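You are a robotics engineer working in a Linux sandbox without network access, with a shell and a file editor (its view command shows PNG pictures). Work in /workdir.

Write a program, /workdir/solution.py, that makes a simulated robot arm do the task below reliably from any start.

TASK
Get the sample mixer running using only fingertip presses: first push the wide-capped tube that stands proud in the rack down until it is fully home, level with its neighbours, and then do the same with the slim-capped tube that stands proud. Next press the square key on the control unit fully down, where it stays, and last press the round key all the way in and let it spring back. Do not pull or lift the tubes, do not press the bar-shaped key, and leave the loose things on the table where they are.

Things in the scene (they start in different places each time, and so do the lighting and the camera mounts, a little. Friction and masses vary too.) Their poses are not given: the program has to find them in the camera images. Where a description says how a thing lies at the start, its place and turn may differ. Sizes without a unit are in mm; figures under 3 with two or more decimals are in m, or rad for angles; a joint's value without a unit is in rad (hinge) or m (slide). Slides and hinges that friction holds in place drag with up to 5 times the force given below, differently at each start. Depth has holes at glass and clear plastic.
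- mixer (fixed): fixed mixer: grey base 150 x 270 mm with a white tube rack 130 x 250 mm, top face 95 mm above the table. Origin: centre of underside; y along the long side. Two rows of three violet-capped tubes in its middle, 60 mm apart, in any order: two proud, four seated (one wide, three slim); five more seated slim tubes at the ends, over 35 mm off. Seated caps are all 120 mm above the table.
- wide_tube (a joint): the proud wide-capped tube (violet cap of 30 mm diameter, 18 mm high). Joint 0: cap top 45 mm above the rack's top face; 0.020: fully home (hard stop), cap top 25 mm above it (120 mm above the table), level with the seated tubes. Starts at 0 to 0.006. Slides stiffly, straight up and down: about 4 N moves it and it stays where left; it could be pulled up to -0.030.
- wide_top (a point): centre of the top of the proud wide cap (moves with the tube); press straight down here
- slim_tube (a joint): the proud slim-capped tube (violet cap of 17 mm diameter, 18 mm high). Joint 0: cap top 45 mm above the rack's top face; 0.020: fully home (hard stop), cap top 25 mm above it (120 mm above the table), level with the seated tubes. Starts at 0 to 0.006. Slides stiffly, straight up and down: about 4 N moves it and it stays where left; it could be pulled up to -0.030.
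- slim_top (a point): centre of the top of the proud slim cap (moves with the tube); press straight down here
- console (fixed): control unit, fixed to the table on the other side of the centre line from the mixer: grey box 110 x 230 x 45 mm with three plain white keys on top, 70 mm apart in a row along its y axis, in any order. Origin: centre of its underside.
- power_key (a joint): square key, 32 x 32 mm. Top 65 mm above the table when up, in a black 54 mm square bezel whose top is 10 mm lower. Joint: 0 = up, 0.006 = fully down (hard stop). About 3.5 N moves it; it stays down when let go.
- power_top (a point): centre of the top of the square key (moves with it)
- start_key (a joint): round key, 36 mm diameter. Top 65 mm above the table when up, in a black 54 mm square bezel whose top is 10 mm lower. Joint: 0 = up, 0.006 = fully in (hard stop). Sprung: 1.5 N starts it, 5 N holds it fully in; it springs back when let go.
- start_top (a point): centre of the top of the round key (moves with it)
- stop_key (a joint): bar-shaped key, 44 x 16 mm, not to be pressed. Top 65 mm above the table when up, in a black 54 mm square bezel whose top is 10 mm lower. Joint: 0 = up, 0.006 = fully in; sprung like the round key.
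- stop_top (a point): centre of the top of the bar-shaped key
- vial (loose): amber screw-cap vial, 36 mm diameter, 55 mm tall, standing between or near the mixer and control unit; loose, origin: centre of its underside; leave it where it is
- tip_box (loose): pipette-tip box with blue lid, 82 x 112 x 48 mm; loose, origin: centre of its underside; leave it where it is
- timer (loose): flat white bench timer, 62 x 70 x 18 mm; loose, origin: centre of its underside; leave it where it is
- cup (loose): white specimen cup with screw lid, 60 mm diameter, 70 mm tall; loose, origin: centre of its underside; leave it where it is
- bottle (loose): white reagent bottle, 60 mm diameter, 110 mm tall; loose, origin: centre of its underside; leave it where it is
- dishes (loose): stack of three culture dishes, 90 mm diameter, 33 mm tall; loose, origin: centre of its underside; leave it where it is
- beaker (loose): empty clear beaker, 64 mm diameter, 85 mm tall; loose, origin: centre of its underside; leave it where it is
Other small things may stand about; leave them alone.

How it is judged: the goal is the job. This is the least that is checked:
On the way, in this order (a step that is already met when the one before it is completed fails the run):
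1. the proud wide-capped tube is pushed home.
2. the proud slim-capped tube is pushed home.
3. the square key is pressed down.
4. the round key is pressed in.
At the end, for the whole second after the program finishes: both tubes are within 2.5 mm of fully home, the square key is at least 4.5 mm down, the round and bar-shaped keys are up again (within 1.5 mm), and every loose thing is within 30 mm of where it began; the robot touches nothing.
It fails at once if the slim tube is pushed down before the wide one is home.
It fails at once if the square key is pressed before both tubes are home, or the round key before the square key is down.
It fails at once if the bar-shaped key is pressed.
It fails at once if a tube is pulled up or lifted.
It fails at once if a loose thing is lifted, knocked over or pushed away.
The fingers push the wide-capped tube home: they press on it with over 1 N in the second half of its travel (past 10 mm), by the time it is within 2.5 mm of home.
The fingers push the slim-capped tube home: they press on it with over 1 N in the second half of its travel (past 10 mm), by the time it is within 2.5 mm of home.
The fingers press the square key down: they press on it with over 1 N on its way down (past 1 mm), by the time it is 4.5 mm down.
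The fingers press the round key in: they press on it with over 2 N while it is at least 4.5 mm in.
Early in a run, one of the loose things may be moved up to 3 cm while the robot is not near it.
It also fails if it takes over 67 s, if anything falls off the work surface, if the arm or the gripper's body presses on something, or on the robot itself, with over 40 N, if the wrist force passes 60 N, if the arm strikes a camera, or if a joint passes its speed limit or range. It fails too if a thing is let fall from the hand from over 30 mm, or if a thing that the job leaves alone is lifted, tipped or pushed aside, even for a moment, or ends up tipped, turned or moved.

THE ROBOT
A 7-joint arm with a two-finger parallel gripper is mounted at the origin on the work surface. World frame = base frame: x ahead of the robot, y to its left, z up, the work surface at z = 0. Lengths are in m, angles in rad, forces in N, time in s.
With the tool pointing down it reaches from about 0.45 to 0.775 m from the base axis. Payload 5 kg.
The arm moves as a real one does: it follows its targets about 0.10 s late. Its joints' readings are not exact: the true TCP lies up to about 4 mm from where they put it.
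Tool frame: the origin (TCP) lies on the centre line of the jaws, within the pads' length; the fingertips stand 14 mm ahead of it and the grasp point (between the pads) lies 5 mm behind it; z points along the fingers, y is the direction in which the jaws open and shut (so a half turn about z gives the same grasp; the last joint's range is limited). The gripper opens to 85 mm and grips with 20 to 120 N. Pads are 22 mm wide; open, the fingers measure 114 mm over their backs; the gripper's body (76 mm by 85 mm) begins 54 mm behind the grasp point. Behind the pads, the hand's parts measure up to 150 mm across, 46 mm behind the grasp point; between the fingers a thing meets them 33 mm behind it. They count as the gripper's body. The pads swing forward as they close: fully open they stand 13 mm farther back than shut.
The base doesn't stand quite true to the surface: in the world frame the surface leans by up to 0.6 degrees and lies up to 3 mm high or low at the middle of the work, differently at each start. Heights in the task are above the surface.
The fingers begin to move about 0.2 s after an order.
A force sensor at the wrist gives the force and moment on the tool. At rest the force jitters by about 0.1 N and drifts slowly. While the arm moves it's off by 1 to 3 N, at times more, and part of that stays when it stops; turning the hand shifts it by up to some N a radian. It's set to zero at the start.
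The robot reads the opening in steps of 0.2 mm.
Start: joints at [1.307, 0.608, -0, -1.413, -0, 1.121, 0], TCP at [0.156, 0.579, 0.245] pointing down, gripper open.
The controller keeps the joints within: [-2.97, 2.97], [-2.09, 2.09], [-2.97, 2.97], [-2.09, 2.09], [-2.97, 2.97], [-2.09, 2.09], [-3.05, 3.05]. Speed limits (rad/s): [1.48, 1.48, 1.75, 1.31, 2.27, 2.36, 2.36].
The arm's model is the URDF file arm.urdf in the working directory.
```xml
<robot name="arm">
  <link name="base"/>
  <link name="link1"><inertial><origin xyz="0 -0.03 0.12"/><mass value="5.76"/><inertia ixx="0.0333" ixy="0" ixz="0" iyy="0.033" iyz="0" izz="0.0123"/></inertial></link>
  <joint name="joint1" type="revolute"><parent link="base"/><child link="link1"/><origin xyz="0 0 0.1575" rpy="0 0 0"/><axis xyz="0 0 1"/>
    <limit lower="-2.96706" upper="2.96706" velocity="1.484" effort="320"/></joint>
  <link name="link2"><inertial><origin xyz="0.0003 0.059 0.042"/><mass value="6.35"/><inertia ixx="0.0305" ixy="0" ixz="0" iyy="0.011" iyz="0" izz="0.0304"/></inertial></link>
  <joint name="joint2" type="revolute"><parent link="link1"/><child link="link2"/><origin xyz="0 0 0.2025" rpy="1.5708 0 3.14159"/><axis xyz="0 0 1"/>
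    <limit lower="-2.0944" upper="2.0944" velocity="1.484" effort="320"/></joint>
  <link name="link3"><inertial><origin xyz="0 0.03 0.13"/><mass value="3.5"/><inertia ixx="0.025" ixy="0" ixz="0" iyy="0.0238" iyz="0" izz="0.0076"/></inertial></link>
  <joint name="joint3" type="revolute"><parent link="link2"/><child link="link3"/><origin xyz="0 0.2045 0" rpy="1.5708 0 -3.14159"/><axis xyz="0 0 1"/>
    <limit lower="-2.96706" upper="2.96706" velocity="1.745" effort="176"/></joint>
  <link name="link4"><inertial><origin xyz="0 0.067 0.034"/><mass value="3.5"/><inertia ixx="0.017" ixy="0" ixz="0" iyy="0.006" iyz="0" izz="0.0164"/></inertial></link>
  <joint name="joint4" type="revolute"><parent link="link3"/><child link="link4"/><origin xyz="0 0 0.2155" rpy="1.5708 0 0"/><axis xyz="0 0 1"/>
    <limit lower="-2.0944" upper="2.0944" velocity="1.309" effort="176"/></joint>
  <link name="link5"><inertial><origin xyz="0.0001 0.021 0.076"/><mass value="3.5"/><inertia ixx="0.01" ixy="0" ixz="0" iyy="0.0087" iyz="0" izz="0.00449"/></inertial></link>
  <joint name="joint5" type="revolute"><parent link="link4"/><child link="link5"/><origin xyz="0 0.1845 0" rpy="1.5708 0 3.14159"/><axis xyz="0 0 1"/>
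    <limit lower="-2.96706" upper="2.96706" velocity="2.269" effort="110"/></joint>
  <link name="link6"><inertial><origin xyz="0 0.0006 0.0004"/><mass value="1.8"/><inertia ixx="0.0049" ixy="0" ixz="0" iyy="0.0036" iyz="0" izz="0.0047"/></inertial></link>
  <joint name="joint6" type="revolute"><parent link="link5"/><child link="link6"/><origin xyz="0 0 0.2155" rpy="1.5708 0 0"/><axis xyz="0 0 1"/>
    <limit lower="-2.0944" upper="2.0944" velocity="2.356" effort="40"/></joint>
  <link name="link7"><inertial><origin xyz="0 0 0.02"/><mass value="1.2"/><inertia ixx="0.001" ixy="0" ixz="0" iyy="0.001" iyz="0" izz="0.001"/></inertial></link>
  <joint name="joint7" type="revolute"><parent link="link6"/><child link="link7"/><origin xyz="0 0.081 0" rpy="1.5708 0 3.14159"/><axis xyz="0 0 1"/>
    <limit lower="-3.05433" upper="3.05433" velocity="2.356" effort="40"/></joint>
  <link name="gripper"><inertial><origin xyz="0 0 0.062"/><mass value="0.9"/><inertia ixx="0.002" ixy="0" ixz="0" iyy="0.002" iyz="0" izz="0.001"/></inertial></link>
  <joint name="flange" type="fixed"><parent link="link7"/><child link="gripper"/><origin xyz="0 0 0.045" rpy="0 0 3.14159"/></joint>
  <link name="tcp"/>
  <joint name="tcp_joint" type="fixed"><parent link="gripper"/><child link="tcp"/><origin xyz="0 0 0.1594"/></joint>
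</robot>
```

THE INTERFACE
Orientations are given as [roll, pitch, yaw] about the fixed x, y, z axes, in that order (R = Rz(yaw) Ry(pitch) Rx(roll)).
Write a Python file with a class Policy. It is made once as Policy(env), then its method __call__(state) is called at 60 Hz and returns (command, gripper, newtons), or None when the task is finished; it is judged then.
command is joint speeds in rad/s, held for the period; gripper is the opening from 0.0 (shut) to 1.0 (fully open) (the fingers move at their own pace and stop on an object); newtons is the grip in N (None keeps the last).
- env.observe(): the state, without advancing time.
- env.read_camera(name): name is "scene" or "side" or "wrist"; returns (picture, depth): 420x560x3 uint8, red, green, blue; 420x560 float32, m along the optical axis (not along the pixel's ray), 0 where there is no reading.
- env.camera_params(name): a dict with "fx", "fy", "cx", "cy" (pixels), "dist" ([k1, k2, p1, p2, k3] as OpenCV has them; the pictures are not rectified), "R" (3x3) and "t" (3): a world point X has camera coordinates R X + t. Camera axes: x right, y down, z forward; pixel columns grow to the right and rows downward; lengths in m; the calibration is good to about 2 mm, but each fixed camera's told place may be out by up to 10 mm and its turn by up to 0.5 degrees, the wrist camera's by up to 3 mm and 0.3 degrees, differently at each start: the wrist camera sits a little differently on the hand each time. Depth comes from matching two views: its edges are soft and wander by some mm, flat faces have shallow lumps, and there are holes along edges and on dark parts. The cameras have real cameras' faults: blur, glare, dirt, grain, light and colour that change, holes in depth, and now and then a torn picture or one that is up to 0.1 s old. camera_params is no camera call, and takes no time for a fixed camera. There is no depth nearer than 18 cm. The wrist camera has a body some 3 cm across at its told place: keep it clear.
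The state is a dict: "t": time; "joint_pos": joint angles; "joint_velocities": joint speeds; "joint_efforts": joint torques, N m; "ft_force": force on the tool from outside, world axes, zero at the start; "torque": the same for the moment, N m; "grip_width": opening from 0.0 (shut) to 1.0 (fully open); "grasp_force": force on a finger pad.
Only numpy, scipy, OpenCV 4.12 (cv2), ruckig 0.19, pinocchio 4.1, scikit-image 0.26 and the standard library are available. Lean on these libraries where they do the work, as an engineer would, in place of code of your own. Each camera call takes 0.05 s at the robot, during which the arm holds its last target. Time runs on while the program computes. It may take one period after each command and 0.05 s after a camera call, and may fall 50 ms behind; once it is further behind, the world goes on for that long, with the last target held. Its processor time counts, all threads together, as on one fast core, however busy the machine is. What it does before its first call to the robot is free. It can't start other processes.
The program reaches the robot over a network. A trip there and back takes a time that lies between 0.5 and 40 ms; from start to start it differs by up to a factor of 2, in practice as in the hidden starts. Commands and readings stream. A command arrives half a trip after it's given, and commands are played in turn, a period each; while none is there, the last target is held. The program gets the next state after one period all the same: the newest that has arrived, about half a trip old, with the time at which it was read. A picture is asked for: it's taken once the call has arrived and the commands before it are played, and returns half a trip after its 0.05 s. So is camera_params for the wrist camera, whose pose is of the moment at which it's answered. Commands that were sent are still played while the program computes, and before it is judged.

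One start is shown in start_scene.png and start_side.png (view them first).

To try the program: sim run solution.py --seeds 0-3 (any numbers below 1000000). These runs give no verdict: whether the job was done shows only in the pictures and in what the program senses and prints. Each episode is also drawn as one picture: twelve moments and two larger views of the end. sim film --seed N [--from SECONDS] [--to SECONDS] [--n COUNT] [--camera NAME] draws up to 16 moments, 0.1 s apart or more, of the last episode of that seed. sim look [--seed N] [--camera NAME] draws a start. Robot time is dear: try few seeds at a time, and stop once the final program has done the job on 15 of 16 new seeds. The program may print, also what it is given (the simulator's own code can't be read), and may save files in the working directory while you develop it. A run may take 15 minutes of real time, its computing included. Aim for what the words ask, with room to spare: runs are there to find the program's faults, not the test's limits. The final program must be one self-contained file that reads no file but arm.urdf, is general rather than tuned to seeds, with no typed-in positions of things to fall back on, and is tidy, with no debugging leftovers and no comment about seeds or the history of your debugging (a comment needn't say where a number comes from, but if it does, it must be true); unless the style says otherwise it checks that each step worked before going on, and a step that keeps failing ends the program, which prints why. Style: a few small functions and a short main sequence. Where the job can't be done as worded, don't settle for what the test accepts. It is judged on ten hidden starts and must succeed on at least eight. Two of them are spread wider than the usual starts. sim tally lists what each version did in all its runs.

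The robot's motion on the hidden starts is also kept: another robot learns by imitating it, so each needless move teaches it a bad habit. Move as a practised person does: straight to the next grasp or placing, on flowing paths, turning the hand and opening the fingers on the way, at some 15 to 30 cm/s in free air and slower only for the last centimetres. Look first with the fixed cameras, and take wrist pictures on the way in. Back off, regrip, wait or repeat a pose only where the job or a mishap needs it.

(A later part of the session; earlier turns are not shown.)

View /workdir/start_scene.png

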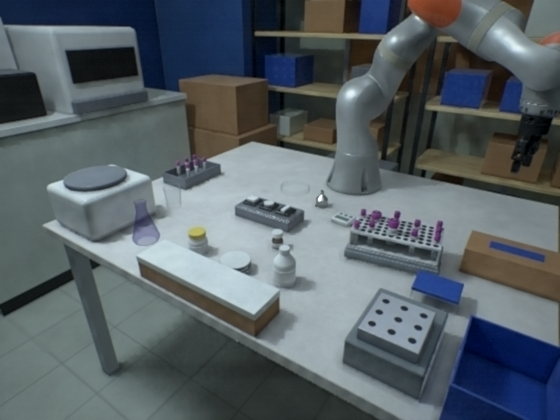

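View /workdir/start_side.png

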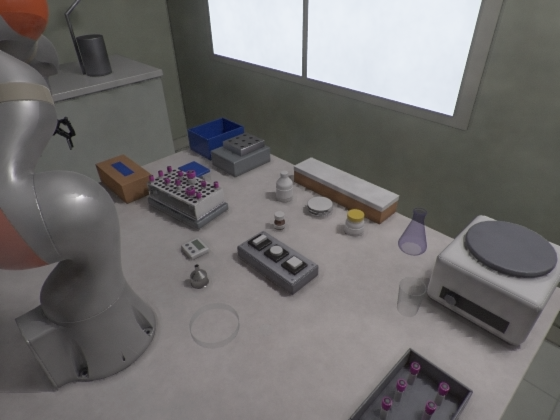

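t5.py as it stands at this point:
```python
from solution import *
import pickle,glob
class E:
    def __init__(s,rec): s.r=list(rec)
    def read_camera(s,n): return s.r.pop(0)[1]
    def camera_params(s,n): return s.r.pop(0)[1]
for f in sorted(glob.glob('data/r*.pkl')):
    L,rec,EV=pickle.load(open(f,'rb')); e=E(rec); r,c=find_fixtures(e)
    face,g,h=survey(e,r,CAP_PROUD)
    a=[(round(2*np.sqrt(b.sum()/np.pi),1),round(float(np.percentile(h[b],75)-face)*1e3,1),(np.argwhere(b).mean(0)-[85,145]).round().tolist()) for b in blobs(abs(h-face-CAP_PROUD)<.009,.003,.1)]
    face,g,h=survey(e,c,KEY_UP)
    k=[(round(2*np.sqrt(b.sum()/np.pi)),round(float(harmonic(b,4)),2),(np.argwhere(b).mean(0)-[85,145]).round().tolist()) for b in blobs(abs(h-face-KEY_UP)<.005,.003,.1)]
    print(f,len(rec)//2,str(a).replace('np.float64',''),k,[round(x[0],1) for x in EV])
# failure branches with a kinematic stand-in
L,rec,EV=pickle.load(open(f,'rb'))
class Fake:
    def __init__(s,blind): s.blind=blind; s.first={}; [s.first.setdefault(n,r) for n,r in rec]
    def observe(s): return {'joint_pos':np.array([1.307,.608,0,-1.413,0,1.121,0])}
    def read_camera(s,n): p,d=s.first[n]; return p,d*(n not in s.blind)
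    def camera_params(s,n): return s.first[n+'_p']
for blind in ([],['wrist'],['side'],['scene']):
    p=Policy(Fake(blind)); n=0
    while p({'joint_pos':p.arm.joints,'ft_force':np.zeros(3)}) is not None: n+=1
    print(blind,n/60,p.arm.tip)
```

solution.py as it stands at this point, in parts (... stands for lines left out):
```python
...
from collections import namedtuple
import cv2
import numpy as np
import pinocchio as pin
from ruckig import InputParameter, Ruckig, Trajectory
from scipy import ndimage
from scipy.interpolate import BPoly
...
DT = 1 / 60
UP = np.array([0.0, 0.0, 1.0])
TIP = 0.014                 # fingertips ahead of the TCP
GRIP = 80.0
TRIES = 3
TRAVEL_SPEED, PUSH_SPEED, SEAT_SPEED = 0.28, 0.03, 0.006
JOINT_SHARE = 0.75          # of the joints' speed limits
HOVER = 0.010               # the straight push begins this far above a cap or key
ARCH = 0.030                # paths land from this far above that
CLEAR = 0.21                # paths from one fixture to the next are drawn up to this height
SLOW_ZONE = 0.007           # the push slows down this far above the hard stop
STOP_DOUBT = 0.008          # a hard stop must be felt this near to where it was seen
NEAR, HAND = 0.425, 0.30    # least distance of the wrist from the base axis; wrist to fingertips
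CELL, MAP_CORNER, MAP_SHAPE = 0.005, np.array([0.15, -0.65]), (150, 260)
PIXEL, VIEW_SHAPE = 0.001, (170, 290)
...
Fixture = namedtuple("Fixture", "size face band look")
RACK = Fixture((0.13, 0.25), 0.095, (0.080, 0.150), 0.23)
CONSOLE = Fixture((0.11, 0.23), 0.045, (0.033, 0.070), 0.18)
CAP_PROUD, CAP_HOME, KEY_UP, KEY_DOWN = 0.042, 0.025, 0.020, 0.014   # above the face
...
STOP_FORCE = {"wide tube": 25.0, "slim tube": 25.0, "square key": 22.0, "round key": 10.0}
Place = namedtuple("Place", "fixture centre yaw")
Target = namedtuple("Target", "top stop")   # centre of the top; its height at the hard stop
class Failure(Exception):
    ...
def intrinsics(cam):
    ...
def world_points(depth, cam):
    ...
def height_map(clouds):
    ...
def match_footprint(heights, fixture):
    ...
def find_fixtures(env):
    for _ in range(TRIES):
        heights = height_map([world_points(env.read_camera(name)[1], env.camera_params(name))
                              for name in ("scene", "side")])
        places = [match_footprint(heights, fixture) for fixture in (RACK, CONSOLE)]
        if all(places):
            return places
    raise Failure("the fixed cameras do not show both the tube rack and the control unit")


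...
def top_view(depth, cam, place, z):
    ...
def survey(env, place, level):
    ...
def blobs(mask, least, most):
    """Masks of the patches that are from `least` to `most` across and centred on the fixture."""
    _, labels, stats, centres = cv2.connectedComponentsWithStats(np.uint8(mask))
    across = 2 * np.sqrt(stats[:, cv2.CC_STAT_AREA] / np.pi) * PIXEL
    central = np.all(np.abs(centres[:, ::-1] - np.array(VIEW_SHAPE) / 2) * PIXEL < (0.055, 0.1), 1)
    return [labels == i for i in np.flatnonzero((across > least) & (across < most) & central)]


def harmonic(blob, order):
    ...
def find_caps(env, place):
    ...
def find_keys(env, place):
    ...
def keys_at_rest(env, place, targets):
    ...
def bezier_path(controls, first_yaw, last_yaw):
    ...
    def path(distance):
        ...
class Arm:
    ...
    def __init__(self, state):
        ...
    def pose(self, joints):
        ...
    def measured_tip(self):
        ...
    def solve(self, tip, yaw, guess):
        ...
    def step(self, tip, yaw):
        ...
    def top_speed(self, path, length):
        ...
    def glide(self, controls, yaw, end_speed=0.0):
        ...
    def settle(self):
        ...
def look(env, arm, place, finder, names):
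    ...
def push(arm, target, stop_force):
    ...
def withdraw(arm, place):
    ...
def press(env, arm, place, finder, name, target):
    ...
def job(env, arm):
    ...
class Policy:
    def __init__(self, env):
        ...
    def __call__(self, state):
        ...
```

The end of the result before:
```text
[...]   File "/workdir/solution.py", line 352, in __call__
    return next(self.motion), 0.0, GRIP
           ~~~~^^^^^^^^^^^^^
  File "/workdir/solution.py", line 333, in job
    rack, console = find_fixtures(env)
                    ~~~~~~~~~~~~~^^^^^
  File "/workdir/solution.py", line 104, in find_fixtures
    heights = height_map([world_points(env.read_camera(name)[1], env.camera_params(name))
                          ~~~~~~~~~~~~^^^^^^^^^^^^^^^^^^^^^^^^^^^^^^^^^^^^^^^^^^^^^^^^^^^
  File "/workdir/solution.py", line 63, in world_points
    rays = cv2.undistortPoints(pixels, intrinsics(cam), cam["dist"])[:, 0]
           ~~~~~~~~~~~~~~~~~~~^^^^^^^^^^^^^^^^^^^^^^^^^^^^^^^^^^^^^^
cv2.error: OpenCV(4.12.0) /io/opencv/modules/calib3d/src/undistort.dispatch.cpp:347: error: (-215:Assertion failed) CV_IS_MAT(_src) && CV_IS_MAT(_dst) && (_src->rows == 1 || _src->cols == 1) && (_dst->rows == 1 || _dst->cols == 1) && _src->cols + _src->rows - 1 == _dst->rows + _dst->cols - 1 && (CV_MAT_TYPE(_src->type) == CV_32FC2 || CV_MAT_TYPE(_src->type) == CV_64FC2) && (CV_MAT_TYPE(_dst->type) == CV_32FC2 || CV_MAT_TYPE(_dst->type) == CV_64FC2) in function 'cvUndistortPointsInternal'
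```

```bash
cd /workdir; python3 - <<'E'
s=open('solution.py').read()
s=s.replace("< (0.055, 0.1), 1)","< (0.06, 0.115), 1)")
s=s.replace('''        heights = height_map([world_points(env.read_camera(name)[1], env.camera_params(name))
                              for name in ("scene", "side")])
''','''        views = [(env.read_camera(name)[1], env.camera_params(name)) for name in ("scene", "side")]
        heights = height_map([world_points(depth, cam) for depth, cam in views if depth.any()])
''')
open('solution.py','w').write(s)
E
python3 t5.py | tail -12; cat solution.py
```

View /workdir/pics/part_0_24.png

```text
wide tube: no hard stop where it should be
stopped: the wide tube would not go fully down
[] 19.166666666666668 [0.58985494 0.22703395 0.23      ]
stopped: the wrist camera does not show the wide tube and slim tube
['wrist'] 4.033333333333333 [0.5975 0.1325 0.23  ]
stopped: the fixed cameras do not show both the tube rack and the control unit
['side'] 0.0 [0.15643219 0.57918185 0.23127135]
wide tube: no hard stop where it should be
wide tube: no hard stop where it should be
wide tube: no hard stop where it should be
stopped: the wide tube would not go fully down
['scene'] 19.2 [0.58985494 0.22703395 0.23      ]
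"""Start the sample mixer with four presses of the shut fingertips.

The fixed cameras find the rack and the control unit. One wrist picture on the way
in to each picks out the proud caps or the keys. Every press ends on a felt hard stop.
Lengths are in m, angles in rad, forces in N.
"""
from collections import namedtuple

import cv2
import numpy as np
import pinocchio as pin
from ruckig import InputParameter, Ruckig, Trajectory
from scipy import ndimage
from scipy.interpolate import BPoly

cv2.setNumThreads(1)

DT = 1 / 60
UP = np.array([0.0, 0.0, 1.0])
TIP = 0.014                 # fingertips ahead of the TCP
GRIP = 80.0
TRIES = 3

TRAVEL_SPEED, PUSH_SPEED, SEAT_SPEED = 0.28, 0.03, 0.006
JOINT_SHARE = 0.75          # of the joints' speed limits
HOVER = 0.010               # the straight push begins this far above a cap or key
ARCH = 0.030                # paths land from this far above that
CLEAR = 0.21                # paths from one fixture to the next are drawn up to this height
SLOW_ZONE = 0.007           # the push slows down this far above the hard stop
STOP_DOUBT = 0.008          # a hard stop must be felt this near to where it was seen
NEAR, HAND = 0.425, 0.30    # least distance of the wrist from the base axis; wrist to fingertips

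CELL, MAP_CORNER, MAP_SHAPE = 0.005, np.array([0.15, -0.65]), (150, 260)
PIXEL, VIEW_SHAPE = 0.001, (170, 290)

# size: footprint; face: height of the top face; band: heights that its top and fittings span;
# look: fingertip height for the wrist picture
Fixture = namedtuple("Fixture", "size face band look")
RACK = Fixture((0.13, 0.25), 0.095, (0.080, 0.150), 0.23)
CONSOLE = Fixture((0.11, 0.23), 0.045, (0.033, 0.070), 0.18)
CAP_PROUD, CAP_HOME, KEY_UP, KEY_DOWN = 0.042, 0.025, 0.020, 0.014   # above the face

# A force that only the hard stop can give: more than the worst drag or the spring
STOP_FORCE = {"wide tube": 25.0, "slim tube": 25.0, "square key": 22.0, "round key": 10.0}

Place = namedtuple("Place", "fixture centre yaw")
Target = namedtuple("Target", "top stop")   # centre of the top; its height at the hard stop


class Failure(Exception):
    """A step that keeps failing; it ends the program."""


# ---------------------------------------------------------------- fixed cameras

def intrinsics(cam):
    return np.array([[cam["fx"], 0, cam["cx"]], [0, cam["fy"], cam["cy"]], [0, 0, 1]])


def world_points(depth, cam):
    rows, columns = np.nonzero((depth > 0) & (depth < 2))
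    pixels = np.c_[columns, rows].astype(float)[:, None]
    rays = cv2.undistortPoints(pixels, intrinsics(cam), cam["dist"])[:, 0]
    return (np.c_[rays, np.ones(len(rays))] * depth[rows, columns, None] - cam["t"]) @ cam["R"]


def height_map(clouds):
    """Greatest height above the table in each map cell, NaN where nothing was seen."""
    heights = np.full(MAP_SHAPE, np.nan)
    for points in clouds:
        cells = np.floor((points[:, :2] - MAP_CORNER) / CELL).astype(int)
        keep = np.all((cells >= 0) & (cells < MAP_SHAPE), 1) & (np.abs(points[:, 2] - 0.08) < 0.12)
        cells, z, basis = cells[keep], points[keep, 2], np.c_[points[keep, :2], np.ones(keep.sum())]
        above = z - np.median(z[z < 0.03])
        for tolerance in (0.012, 0.006):
            table = np.abs(above) < tolerance
            above = z - basis @ np.linalg.lstsq(basis[table], z[table], rcond=None)[0]
        np.fmax.at(heights, tuple(cells.T), above)
    return heights


def match_footprint(heights, fixture):
    """The place within reach that has the fixture's outline and height, or None."""
    on_top = (heights > fixture.band[0]) & (heights < fixture.band[1])
    evidence = on_top.astype(np.float32) - (np.isfinite(heights) & ~on_top)
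    centres = MAP_CORNER + (np.dstack(np.indices(MAP_SHAPE)) + 0.5) * CELL
    in_reach = np.abs(np.linalg.norm(centres, axis=2) - 0.6) < 0.22
    x, y = np.mgrid[-34:35, -34:35] * CELL
    best, place = 0.55, None
    for yaw in np.radians(np.arange(-90, 90, 6)):
        c, s = np.cos(yaw), np.sin(yaw)
        outside = np.maximum(np.abs(c * x + s * y) - fixture.size[0] / 2,
                             np.abs(c * y - s * x) - fixture.size[1] / 2)
        inner, rim = outside < 0, (outside > 0.005) & (outside < 0.025)
        kernel = np.float32(0.7 * inner / inner.sum() - 0.3 * rim / rim.sum())
        score = cv2.filter2D(evidence, -1, kernel, borderType=cv2.BORDER_CONSTANT) * in_reach
        if score.max() > best:
            best, place = score.max(), Place(fixture, centres.reshape(-1, 2)[score.argmax()], yaw)
    return place


def find_fixtures(env):
    for _ in range(TRIES):
        views = [(env.read_camera(name)[1], env.camera_params(name)) for name in ("scene", "side")]
        heights = height_map([world_points(depth, cam) for depth, cam in views if depth.any()])
        places = [match_footprint(heights, fixture) for fixture in (RACK, CONSOLE)]
        if all(places):
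            return places
    raise Failure("the fixed cameras do not show both the tube rack and the control unit")


# ---------------------------------------------------------------- wrist camera

def top_view(depth, cam, place, z):
    """A grid over the place at height z: its world points and the heights seen through them."""
    axes = pin.rpy.rpyToMatrix(0, 0, place.yaw)[:, :2] * PIXEL
    corner = np.r_[place.centre, z] - axes @ VIEW_SHAPE / 2
    grid = corner + np.dstack(np.indices(VIEW_SHAPE)) @ axes.T
    to_camera = np.c_[cam["R"] @ axes[:, ::-1], cam["R"] @ corner + cam["t"]]
    maps = cv2.initUndistortRectifyMap(intrinsics(cam), cam["dist"], np.linalg.inv(to_camera),
                                       np.eye(3), VIEW_SHAPE[::-1], cv2.CV_32FC1)
    seen = cv2.remap(depth, *maps, cv2.INTER_NEAREST)
    eye = -cam["R"][:, 2] @ cam["t"]
    heights = np.float32(eye + (z - eye) * seen / (grid @ cam["R"][2] + cam["t"][2]))
    holes = seen == 0
    nearest = ndimage.distance_transform_edt(holes, return_distances=False, return_indices=True)
    heights = cv2.medianBlur(heights[tuple(nearest)], 5)
    fingers = cv2.erode(np.uint8(holes), np.ones((21, 21)))
    heights[cv2.dilate(fingers, np.ones((29, 29))) > 0] = 0
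    return grid, heights


def survey(env, place, level):
    """Height of the fixture's top face, and a top view taken `level` above that face."""
    depth, cam = env.read_camera("wrist")[1], env.camera_params("wrist")
    face = place.fixture.face
    heights = top_view(depth, cam, place, face)[1]
    for tolerance in (0.015, 0.004):
        near = np.abs(heights - face) < tolerance
        face = np.median(heights[near]) if near.any() else face
    return face, *top_view(depth, cam, place, face + level)


def blobs(mask, least, most):
    """Masks of the patches that are from `least` to `most` across and centred on the fixture."""
    _, labels, stats, centres = cv2.connectedComponentsWithStats(np.uint8(mask))
    across = 2 * np.sqrt(stats[:, cv2.CC_STAT_AREA] / np.pi) * PIXEL
    central = np.all(np.abs(centres[:, ::-1] - np.array(VIEW_SHAPE) / 2) * PIXEL < (0.06, 0.115), 1)
    return [labels == i for i in np.flatnonzero((across > least) & (across < most) & central)]


def harmonic(blob, order):
    """Strength of an outline's lobes: order 2 marks a bar, 4 a square; a disc has none."""
    points = np.argwhere(blob) @ [1, 1j]
    powers = (points - points.mean()) ** order
    return abs(powers.sum()) / np.abs(powers).sum()


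def find_caps(env, place):
    """The proud caps, by name; a kind that is missing or ambiguous is left out."""
    face, grid, heights = survey(env, place, CAP_PROUD)
    proud = np.abs(heights - face - CAP_PROUD) < 0.009
    targets = {}
    for name, least, most in (("wide tube", 0.024, 0.040), ("slim tube", 0.011, 0.024)):
        caps = blobs(proud, least, most)
        if len(caps) == 1:
            top = np.percentile(heights[caps[0]], 75)
            centre = grid[caps[0] & (heights > top - 0.004)].mean(0)
            targets[name] = Target(np.r_[centre[:2], top], face + CAP_HOME)
    return targets


def find_keys(env, place):
    """The square and round keys, by name; nothing unless all three keys are told apart."""
    face, grid, heights = survey(env, place, KEY_UP)
    keys = blobs(np.abs(heights - face - KEY_UP) < 0.005, 0.022, 0.044)
    broad = sorted((key for key in keys if harmonic(key, 2) < 0.4), key=lambda key: harmonic(key, 4))
    if len(keys) != 3 or len(broad) != 2 or harmonic(broad[1], 4) - harmonic(broad[0], 4) < 0.1:
        return {}
    return {name: Target(grid[key].mean(0), face + KEY_DOWN)
            for name, key in zip(("round key", "square key"), broad)}


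def keys_at_rest(env, place, targets):
    """Whether the square key has stayed down and the round key has sprung back."""
    face, grid, heights = survey(env, place, KEY_UP)
    for name, level in (("square key", KEY_DOWN), ("round key", KEY_UP)):
        middle = np.linalg.norm(grid[..., :2] - targets[name].top[:2], axis=2) < 0.008
        if abs(np.median(heights[middle]) - face - level) > 0.0025:
            return False
    return True


# ---------------------------------------------------------------- motion

def bezier_path(controls, first_yaw, last_yaw):
    """A function from distance to (tip, yaw), and its length; polar, to keep clear of the base."""
    x, y, z = np.transpose(controls)
    polar = BPoly(np.c_[np.hypot(x, y), np.arctan2(y, x), z][:, None], [0, 1])
    radius, bearing, z = polar(np.linspace(0, 1, 500)).T
    curve = np.array([radius * np.cos(bearing), radius * np.sin(bearing), z])
    arc = np.r_[0, np.cumsum(np.linalg.norm(np.diff(curve), axis=0))]

    def path(distance):
        turned = (1 - np.cos(np.pi * distance / arc[-1])) / 2
        tip = np.array([np.interp(distance, arc, axis) for axis in curve])
        return tip, first_yaw + turned * (last_yaw - first_yaw)

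    return path, arc[-1]


class Arm:
    """Steers the shut fingertips, pointing down. Motions are generators of joint speeds."""

    def __init__(self, state):
        self.model = pin.buildModelFromUrdf("arm.urdf")
        self.data = self.model.createData()
        self.frame = self.model.getFrameId("tcp")
        self.state = state
        self.joints = np.array(state["joint_pos"])
        pose = self.pose(self.joints)
        self.tip, self.yaw = pose.act(TIP * UP), pin.rpy.matrixToRpy(pose.rotation)[2]

    def pose(self, joints):
        pin.framesForwardKinematics(self.model, self.data, joints)
        return self.data.oMf[self.frame].copy()

    def measured_tip(self):
        return self.pose(np.array(self.state["joint_pos"])).act(TIP * UP)

    def solve(self, tip, yaw, guess):
        """Joint angles for a pose near to `guess`. Close to the base the hand leans outward."""
        radius = np.hypot(*tip[:2])
        lean = pin.exp3(np.cross(UP, tip / radius) * max(0.0, NEAR - radius) / HAND)
        goal = pin.SE3(lean @ pin.rpy.rpyToMatrix(np.pi, 0, yaw), tip + TIP * lean @ UP)
        joints, used = guess.copy(), [0, 1, 3, 4, 5, 6]
        for _ in range(2):
            error = pin.log6(self.pose(joints).actInv(goal)).vector
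            jacobian = pin.computeFrameJacobian(self.model, self.data, joints, self.frame)
            joints[used] += np.linalg.solve(jacobian[:, used], error)
        if np.any(np.abs(joints) > self.model.upperPositionLimit - 0.01):
            raise Failure("the path leaves the arm's reach")
        return joints

    def step(self, tip, yaw):
        """Joint speeds that bring the arm's target to this pose in one period."""
        before = self.joints
        self.joints, self.tip, self.yaw = self.solve(tip, yaw, before), tip, yaw
        return (self.joints - before) / DT

    def top_speed(self, path, length):
        """The travel speed, lowered where a joint would come near to its speed limit."""
        joints, spacing = [self.joints], length / 25
        for i in range(1, 26):
            joints.append(self.solve(*path(i * spacing), joints[-1]))
        load = np.abs(np.diff(joints, axis=0)) / spacing / self.model.velocityLimit
        return min(TRAVEL_SPEED, JOINT_SHARE / load.max())

    def glide(self, controls, yaw, end_speed=0.0):
        """Follow a curve from here to the last control point, turning the hand on the way."""
        path, length = bezier_path([self.tip, *controls], self.yaw, yaw)
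        request, timing = InputParameter(1), Trajectory(1)
        request.target_position, request.target_velocity = [length], [end_speed]
        request.max_velocity = [self.top_speed(path, length)]
        request.max_acceleration, request.max_jerk = [0.7], [5.0]
        Ruckig(1).calculate(request, timing)
        for t in np.linspace(0, timing.duration, int(timing.duration / DT) + 2)[1:]:
            yield self.step(*path(timing.at_time(t)[0][0]))

    def settle(self):
        """Let the arm catch up with its target."""
        for _ in range(30):
            if np.linalg.norm(self.measured_tip() - self.tip) < 0.0002:
                return
            yield np.zeros(7)


def look(env, arm, place, finder, names):
    """Find the named targets from above the fixture's near end, or else from farther along."""
    across, along = pin.rpy.rpyToMatrix(0, 0, place.yaw)[:2, :2].T
    near_end = np.copysign(0.05, (arm.tip[:2] - place.centre) @ along) * along
    for shift in (near_end, 0, -near_end):
        spot = place.centre + shift - 0.02 * across     # drawn back: the fingers hide nothing
        lift = np.r_[arm.tip[:2], max(place.fixture.look, CLEAR)]
        yield from arm.glide([lift, np.r_[spot, place.fixture.look]], place.yaw)
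        yield from arm.settle()
        for _ in range(TRIES):
            targets = finder(env, place)
            if all(name in targets for name in names):
                return targets
    raise Failure(f"the wrist camera does not show the {' and '.join(names)}")


def push(arm, target, stop_force):
    """Push straight down; True if the hard stop is felt where it should be."""
    rest, speed = [], PUSH_SPEED
    while arm.tip[2] > target.stop - STOP_DOUBT - 0.004:
        height, force = arm.measured_tip()[2], arm.state["ft_force"][2]
        if not rest or height > target.top[2] + 0.005:
            rest.append(force)
        force -= np.median(rest)
        if force > stop_force:
            return abs(height - target.stop) < STOP_DOUBT
        wanted = PUSH_SPEED if arm.tip[2] > target.stop + SLOW_ZONE else SEAT_SPEED
        speed = max(wanted, speed - 0.3 * DT)
        yield arm.step(arm.tip - speed * DT * UP, arm.yaw)
    return False


def withdraw(arm, place):
    yield from arm.glide([np.r_[arm.tip[:2], place.fixture.look]], arm.yaw)
    yield from arm.settle()


def press(env, arm, place, finder, name, target):
    """Arch over to a cap or key and push it to its hard stop; after a miss, look again."""
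    for attempt in range(TRIES):
        if attempt:
            target = (yield from look(env, arm, place, finder, ())).get(name, target)
        hover = target.top + HOVER * UP
        crest = hover + ARCH * UP
        lift = [np.r_[arm.tip[:2], crest[2]]] if arm.tip[2] < crest[2] else []
        yield from arm.glide([*lift, crest, hover], arm.yaw, PUSH_SPEED)
        pressed = yield from push(arm, target, STOP_FORCE[name])
        print(f"{name}: {'pressed to its hard stop' if pressed else 'no hard stop where it should be'}")
        if pressed:
            return
    yield from withdraw(arm, place)
    raise Failure(f"the {name} would not go fully down")


def job(env, arm):
    rack, console = find_fixtures(env)
    for place, finder, names in ((rack, find_caps, ("wide tube", "slim tube")),
                                 (console, find_keys, ("square key", "round key"))):
        targets = yield from look(env, arm, place, finder, names)
        for name in names:
            yield from press(env, arm, place, finder, name, targets[name])
    yield from withdraw(arm, console)
    if not any(keys_at_rest(env, console, targets) for _ in range(TRIES)):
        raise Failure("the square key is not seen down, or the round key is not seen up")


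class Policy:
    def __init__(self, env):
        self.arm = Arm(env.observe())
        self.motion = job(env, self.arm)

    def __call__(self, state):
        self.arm.state = state
        try:
            return next(self.motion), 0.0, GRIP
        except StopIteration:
            print("done")
        except Failure as reason:
            print(f"stopped: {reason}")
        return None
```

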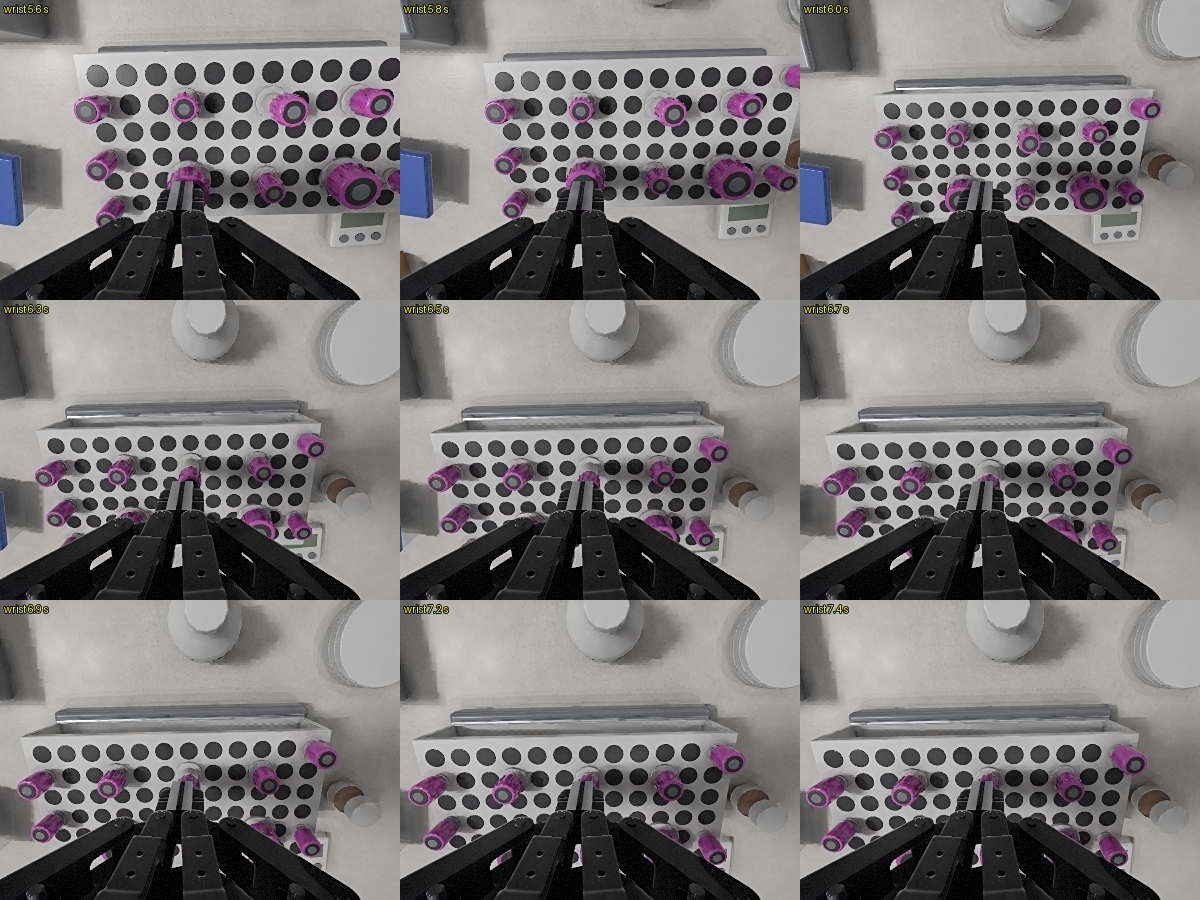

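```bash
cd /workdir; sed -i 's/best, place = 0.55, None/best, place = 0.4, None/' solution.py; python3 t5.py | tail -4; sim run solution.py --seeds 100-107
```

```text
wide tube: no hard stop where it should be
wide tube: no hard stop where it should be
stopped: the wide tube would not go fully down
['scene'] 19.2 [0.58985494 0.22703395 0.23      ]
seed 100: ran (20.21 s, 0.19 s of it while the program computed)
  peaks (forces smoothed over 0.04 s; joint_speed as a share of its limit): {'wrist_N': 31.82, 'joint_speed': 0.32}
  printed:
    wide tube: pressed to its hard stop
    slim tube: pressed to its hard stop
    square key: pressed to its hard stop
    round key: pressed to its hard stop
    done
seed 101: ran (19.74 s, 0.18 s of it while the program computed)
  peaks (forces smoothed over 0.04 s; joint_speed as a share of its limit): {'wrist_N': 31.02, 'joint_speed': 0.38}
  printed:
    wide tube: pressed to its hard stop
    slim tube: pressed to its hard stop
    square key: pressed to its hard stop
    round key: pressed to its hard stop
    done
seed 102: ran (18.53 s, 0.21 s of it while the program computed)
  peaks (forces smoothed over 0.04 s; joint_speed as a share of its limit): {'wrist_N': 34.15, 'joint_speed': 0.41}
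  printed:
    wide tube: pressed to its hard stop
    slim tube: pressed to its hard stop
    square key: pressed to its hard stop
    round key: pressed to its hard stop
    done
seed 103: ran (18.73 s, 0.19 s of it while the program computed)
  peaks (forces smoothed over 0.04 s; joint_speed as a share of its limit): {'wrist_N': 32.13, 'joint_speed': 0.34}
  printed:
    wide tube: pressed to its hard stop
    slim tube: pressed to its hard stop
    square key: pressed to its hard stop
    round key: pressed to its hard stop
    done
seed 104: ran (20.61 s, 0.18 s of it while the program computed)
  peaks (forces smoothed over 0.04 s; joint_speed as a share of its limit): {'wrist_N': 32.35, 'joint_speed': 0.36}
  printed:
    wide tube: pressed to its hard stop
    slim tube: pressed to its hard stop
    square key: pressed to its hard stop
    round key: pressed to its hard stop
    done
seed 105: ran (20.79 s, 0.2 s of it while the program computed)
  peaks (forces smoothed over 0.04 s; joint_speed as a share of its limit): {'wrist_N': 32.01, 'joint_speed': 0.51}
  printed:
    wide tube: pressed to its hard stop
    slim tube: pressed to its hard stop
    square key: pressed to its hard stop
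    round key: pressed to its hard stop
    done
seed 106: ran (18.17 s, 0.19 s of it while the program computed)
  peaks (forces smoothed over 0.04 s; joint_speed as a share of its limit): {'wrist_N': 32.06, 'joint_speed': 0.61}
  printed:
    wide tube: pressed to its hard stop
    slim tube: pressed to its hard stop
    square key: pressed to its hard stop
    round key: pressed to its hard stop
    done
seed 107: ran (18.8 s, 0.2 s of it while the program computed)
  peaks (forces smoothed over 0.04 s; joint_speed as a share of its limit): {'wrist_N': 33.66, 'joint_speed': 0.38}
  printed:
    wide tube: pressed to its hard stop
    slim tube: pressed to its hard stop
    square key: pressed to its hard stop
    round key: pressed to its hard stop
    done
seed 100 drawn, picture: /workdir/pics/film_30_100.png
seed 101 drawn, picture: /workdir/pics/film_30_101.png
seed 102 drawn, picture: /workdir/pics/film_30_102.png
seed 103 drawn, picture: /workdir/pics/film_30_103.png
seed 104 drawn, picture: /workdir/pics/film_30_104.png
seed 105 drawn, picture: /workdir/pics/film_30_105.png
seed 106 drawn, picture: /workdir/pics/film_30_106.png
seed 107 drawn, picture: /workdir/pics/film_30_107.png
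8 run
```

```bash
cd /workdir; sim run solution.py --seeds 108-115 | grep -v drawn; sim tally; python3 - <<'E'
import cv2,glob,numpy as np
T=[cv2.imread(sorted(glob.glob(f'pics/film_*_{s}.png'))[-1])[675:] for s in range(100,116)]
T=[np.hstack([t[60:360,:600],cv2.resize(t[130:430,750:1130],None,fx=1,fy=1)]) for t in T]
for k in (0,1): cv2.imwrite(f'pics/end{k}.png',np.vstack([np.hstack(T[8*k+i:8*k+i+2]) for i in range(0,8,2)]))
E
```

View /workdir/pics/end0.png

View /workdir/pics/end1.png

```text
seed 108: ran (18.56 s, 0.21 s of it while the program computed)
  peaks (forces smoothed over 0.04 s; joint_speed as a share of its limit): {'wrist_N': 32.28, 'joint_speed': 0.33}
  printed:
    wide tube: pressed to its hard stop
    slim tube: pressed to its hard stop
    square key: pressed to its hard stop
    round key: pressed to its hard stop
    done
seed 109: ran (17.93 s, 0.19 s of it while the program computed)
  peaks (forces smoothed over 0.04 s; joint_speed as a share of its limit): {'wrist_N': 31.19, 'joint_speed': 0.38}
  printed:
    wide tube: pressed to its hard stop
    slim tube: pressed to its hard stop
    square key: pressed to its hard stop
    round key: pressed to its hard stop
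    done
seed 110: ran (19.17 s, 0.21 s of it while the program computed)
  peaks (forces smoothed over 0.04 s; joint_speed as a share of its limit): {'wrist_N': 35.14, 'joint_speed': 0.49}
  printed:
    wide tube: pressed to its hard stop
    slim tube: pressed to its hard stop
    square key: pressed to its hard stop
    round key: pressed to its hard stop
    done
seed 111: ran (21.07 s, 0.2 s of it while the program computed)
  peaks (forces smoothed over 0.04 s; joint_speed as a share of its limit): {'wrist_N': 34.21, 'joint_speed': 0.4}
  printed:
    wide tube: pressed to its hard stop
    slim tube: pressed to its hard stop
    square key: pressed to its hard stop
    round key: pressed to its hard stop
    done
seed 112: ran (20.43 s, 0.2 s of it while the program computed)
  peaks (forces smoothed over 0.04 s; joint_speed as a share of its limit): {'wrist_N': 32.29, 'joint_speed': 0.35}
  printed:
    wide tube: pressed to its hard stop
    slim tube: pressed to its hard stop
    square key: pressed to its hard stop
    round key: pressed to its hard stop
    done
seed 113: ran (18.83 s, 0.21 s of it while the program computed)
  peaks (forces smoothed over 0.04 s; joint_speed as a share of its limit): {'wrist_N': 32.81, 'joint_speed': 0.43}
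  printed:
    wide tube: pressed to its hard stop
    slim tube: pressed to its hard stop
    square key: pressed to its hard stop
    round key: pressed to its hard stop
    done
seed 114: ran (16.87 s, 0.19 s of it while the program computed)
  peaks (forces smoothed over 0.04 s; joint_speed as a share of its limit): {'wrist_N': 31.98, 'joint_speed': 0.37}
  printed:
    wide tube: pressed to its hard stop
    slim tube: pressed to its hard stop
    square key: pressed to its hard stop
    round key: pressed to its hard stop
    done
seed 115: ran (16.83 s, 0.2 s of it while the program computed)
  peaks (forces smoothed over 0.04 s; joint_speed as a share of its limit): {'wrist_N': 31.17, 'joint_speed': 0.51}
  printed:
    wide tube: pressed to its hard stop
    slim tube: pressed to its hard stop
    square key: pressed to its hard stop
    round key: pressed to its hard stop
    done
8 run
version 1, grab.py: 8 runs, on seeds 0-7; peak wrist force 0 N, highest fall 0 mm, largest shift of a thing to be left alone 0 mm
version 2, probe.py: 6 runs, on seeds 0-5; peak wrist force 2 N, highest fall 0 mm, largest shift of a thing to be left alone 0 mm
version 3, dev.py: 3 runs, on seeds 0-2; peak wrist force 35 N, highest fall 0 mm, largest shift of a thing to be left alone 0 mm
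version 4, dev.py: 5 runs, on seeds 20-24; peak wrist force 34 N, highest fall 0 mm, largest shift of a thing to be left alone 0 mm
version 5, solution.py as it stands: 16 runs, on seeds 100-115; peak wrist force 35 N, highest fall 0 mm, largest shift of a thing to be left alone 0 mm
```

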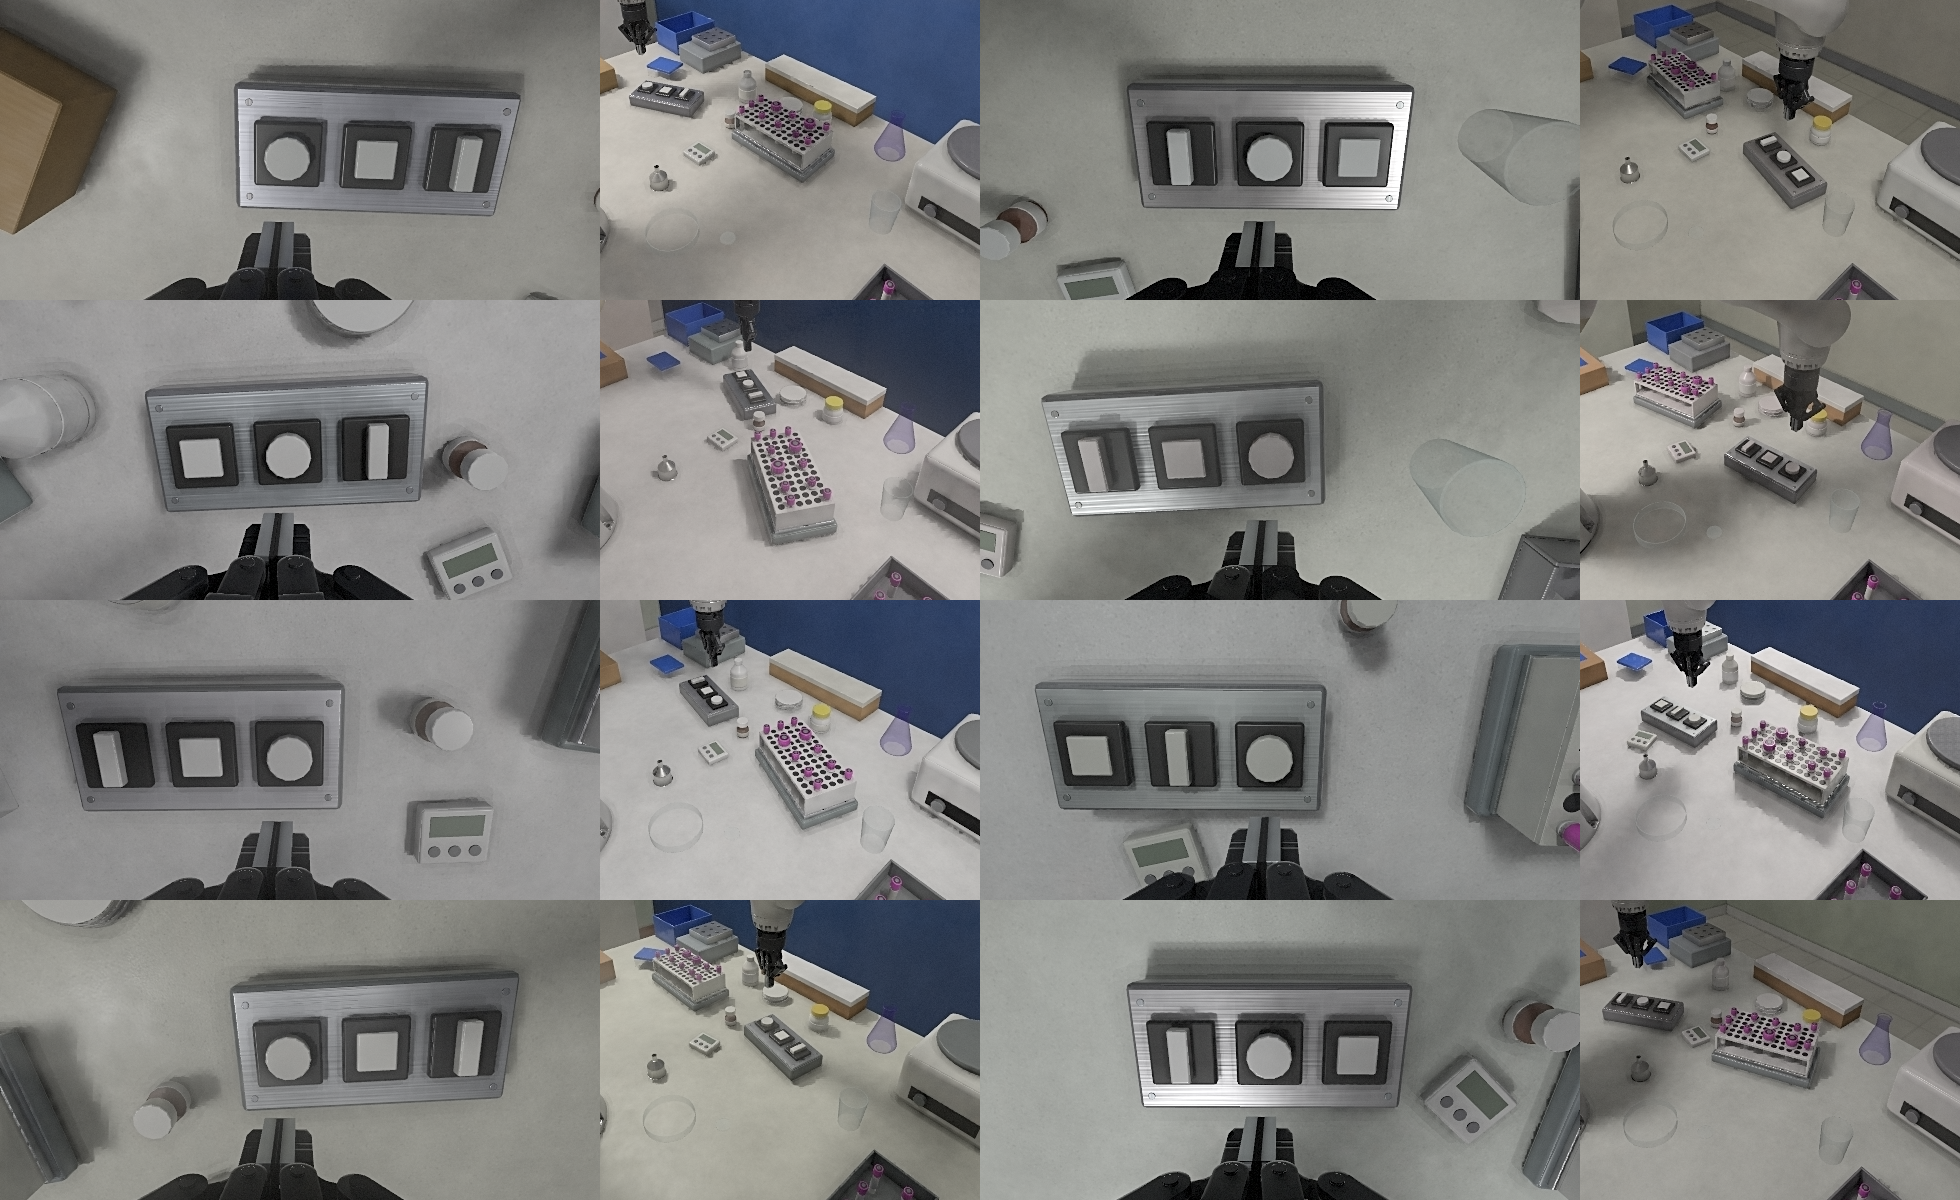

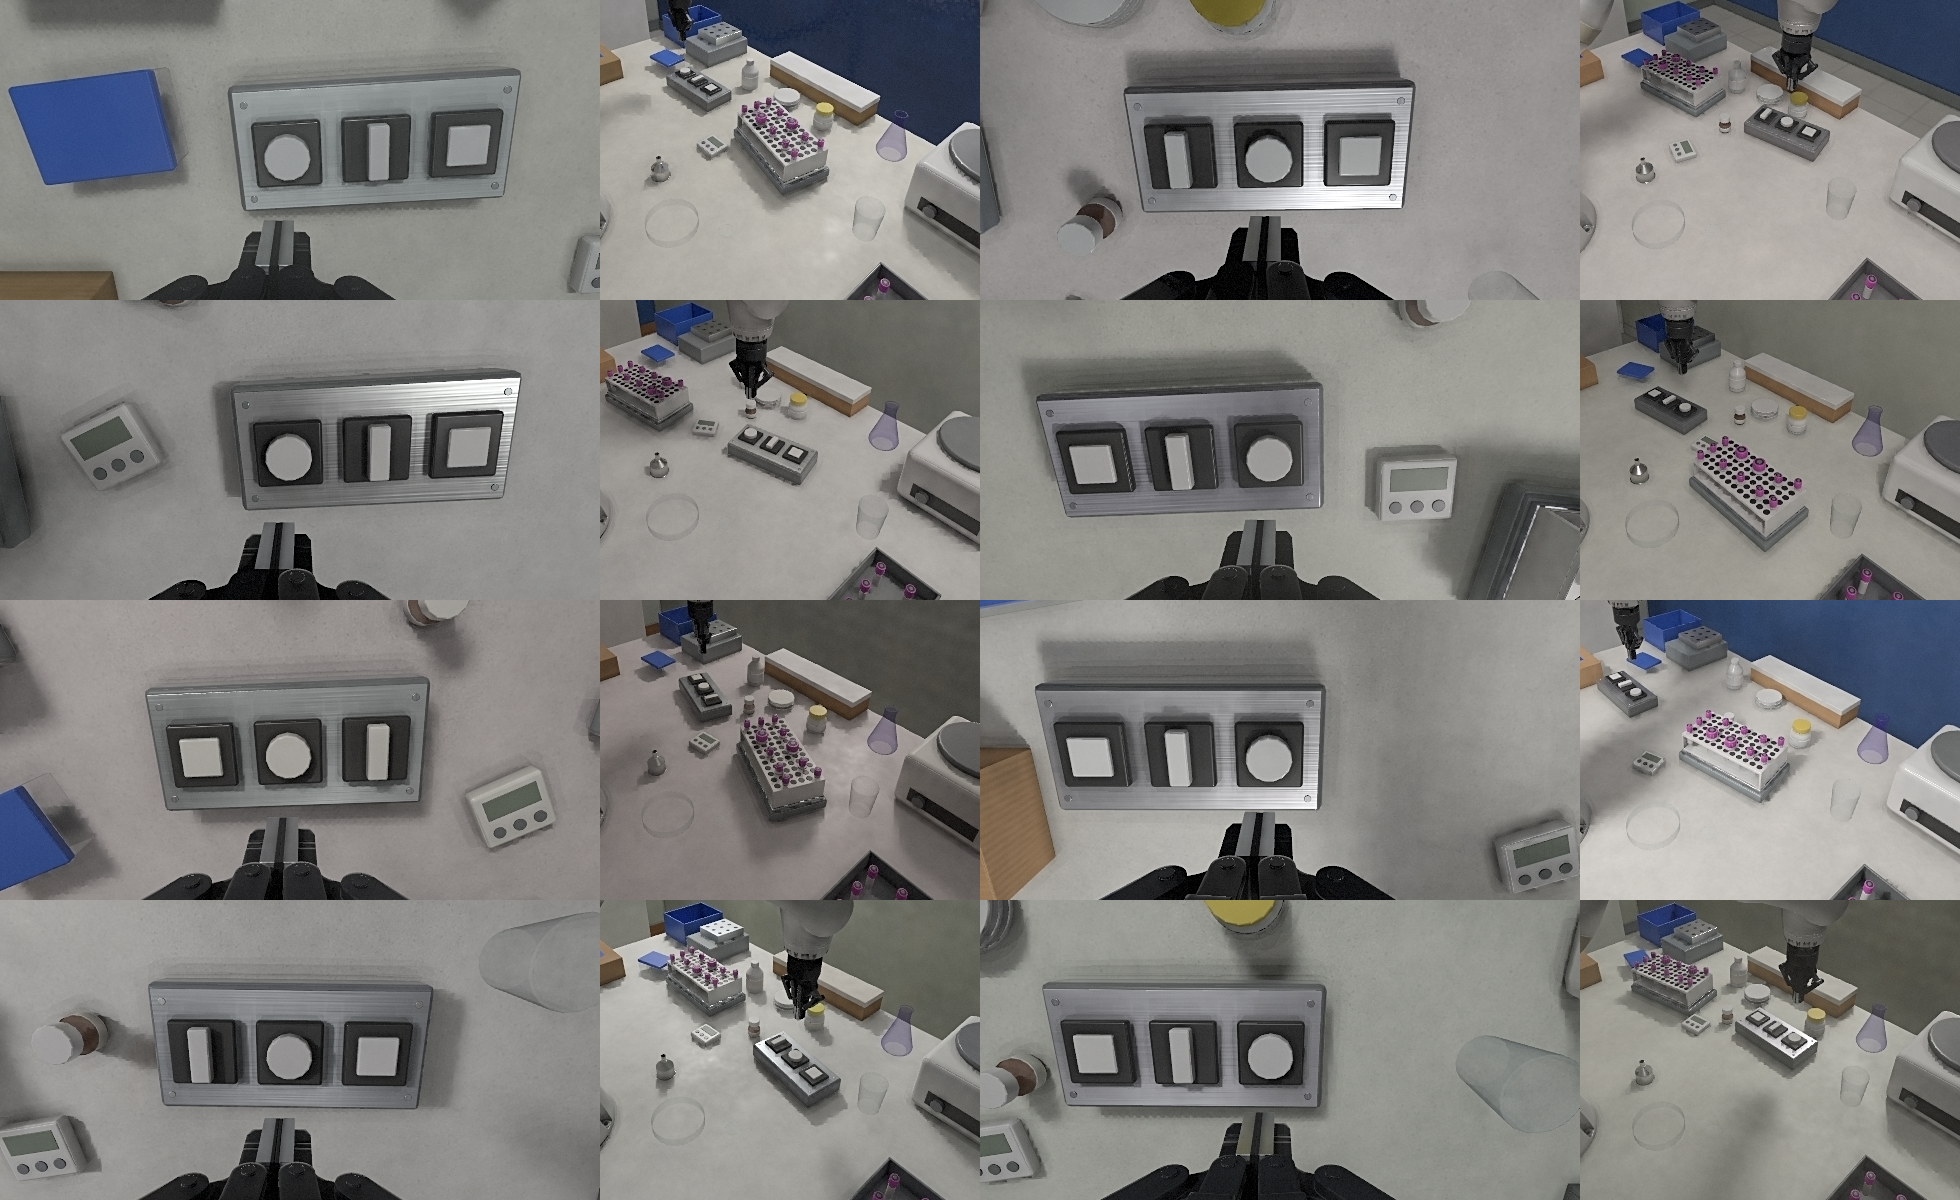

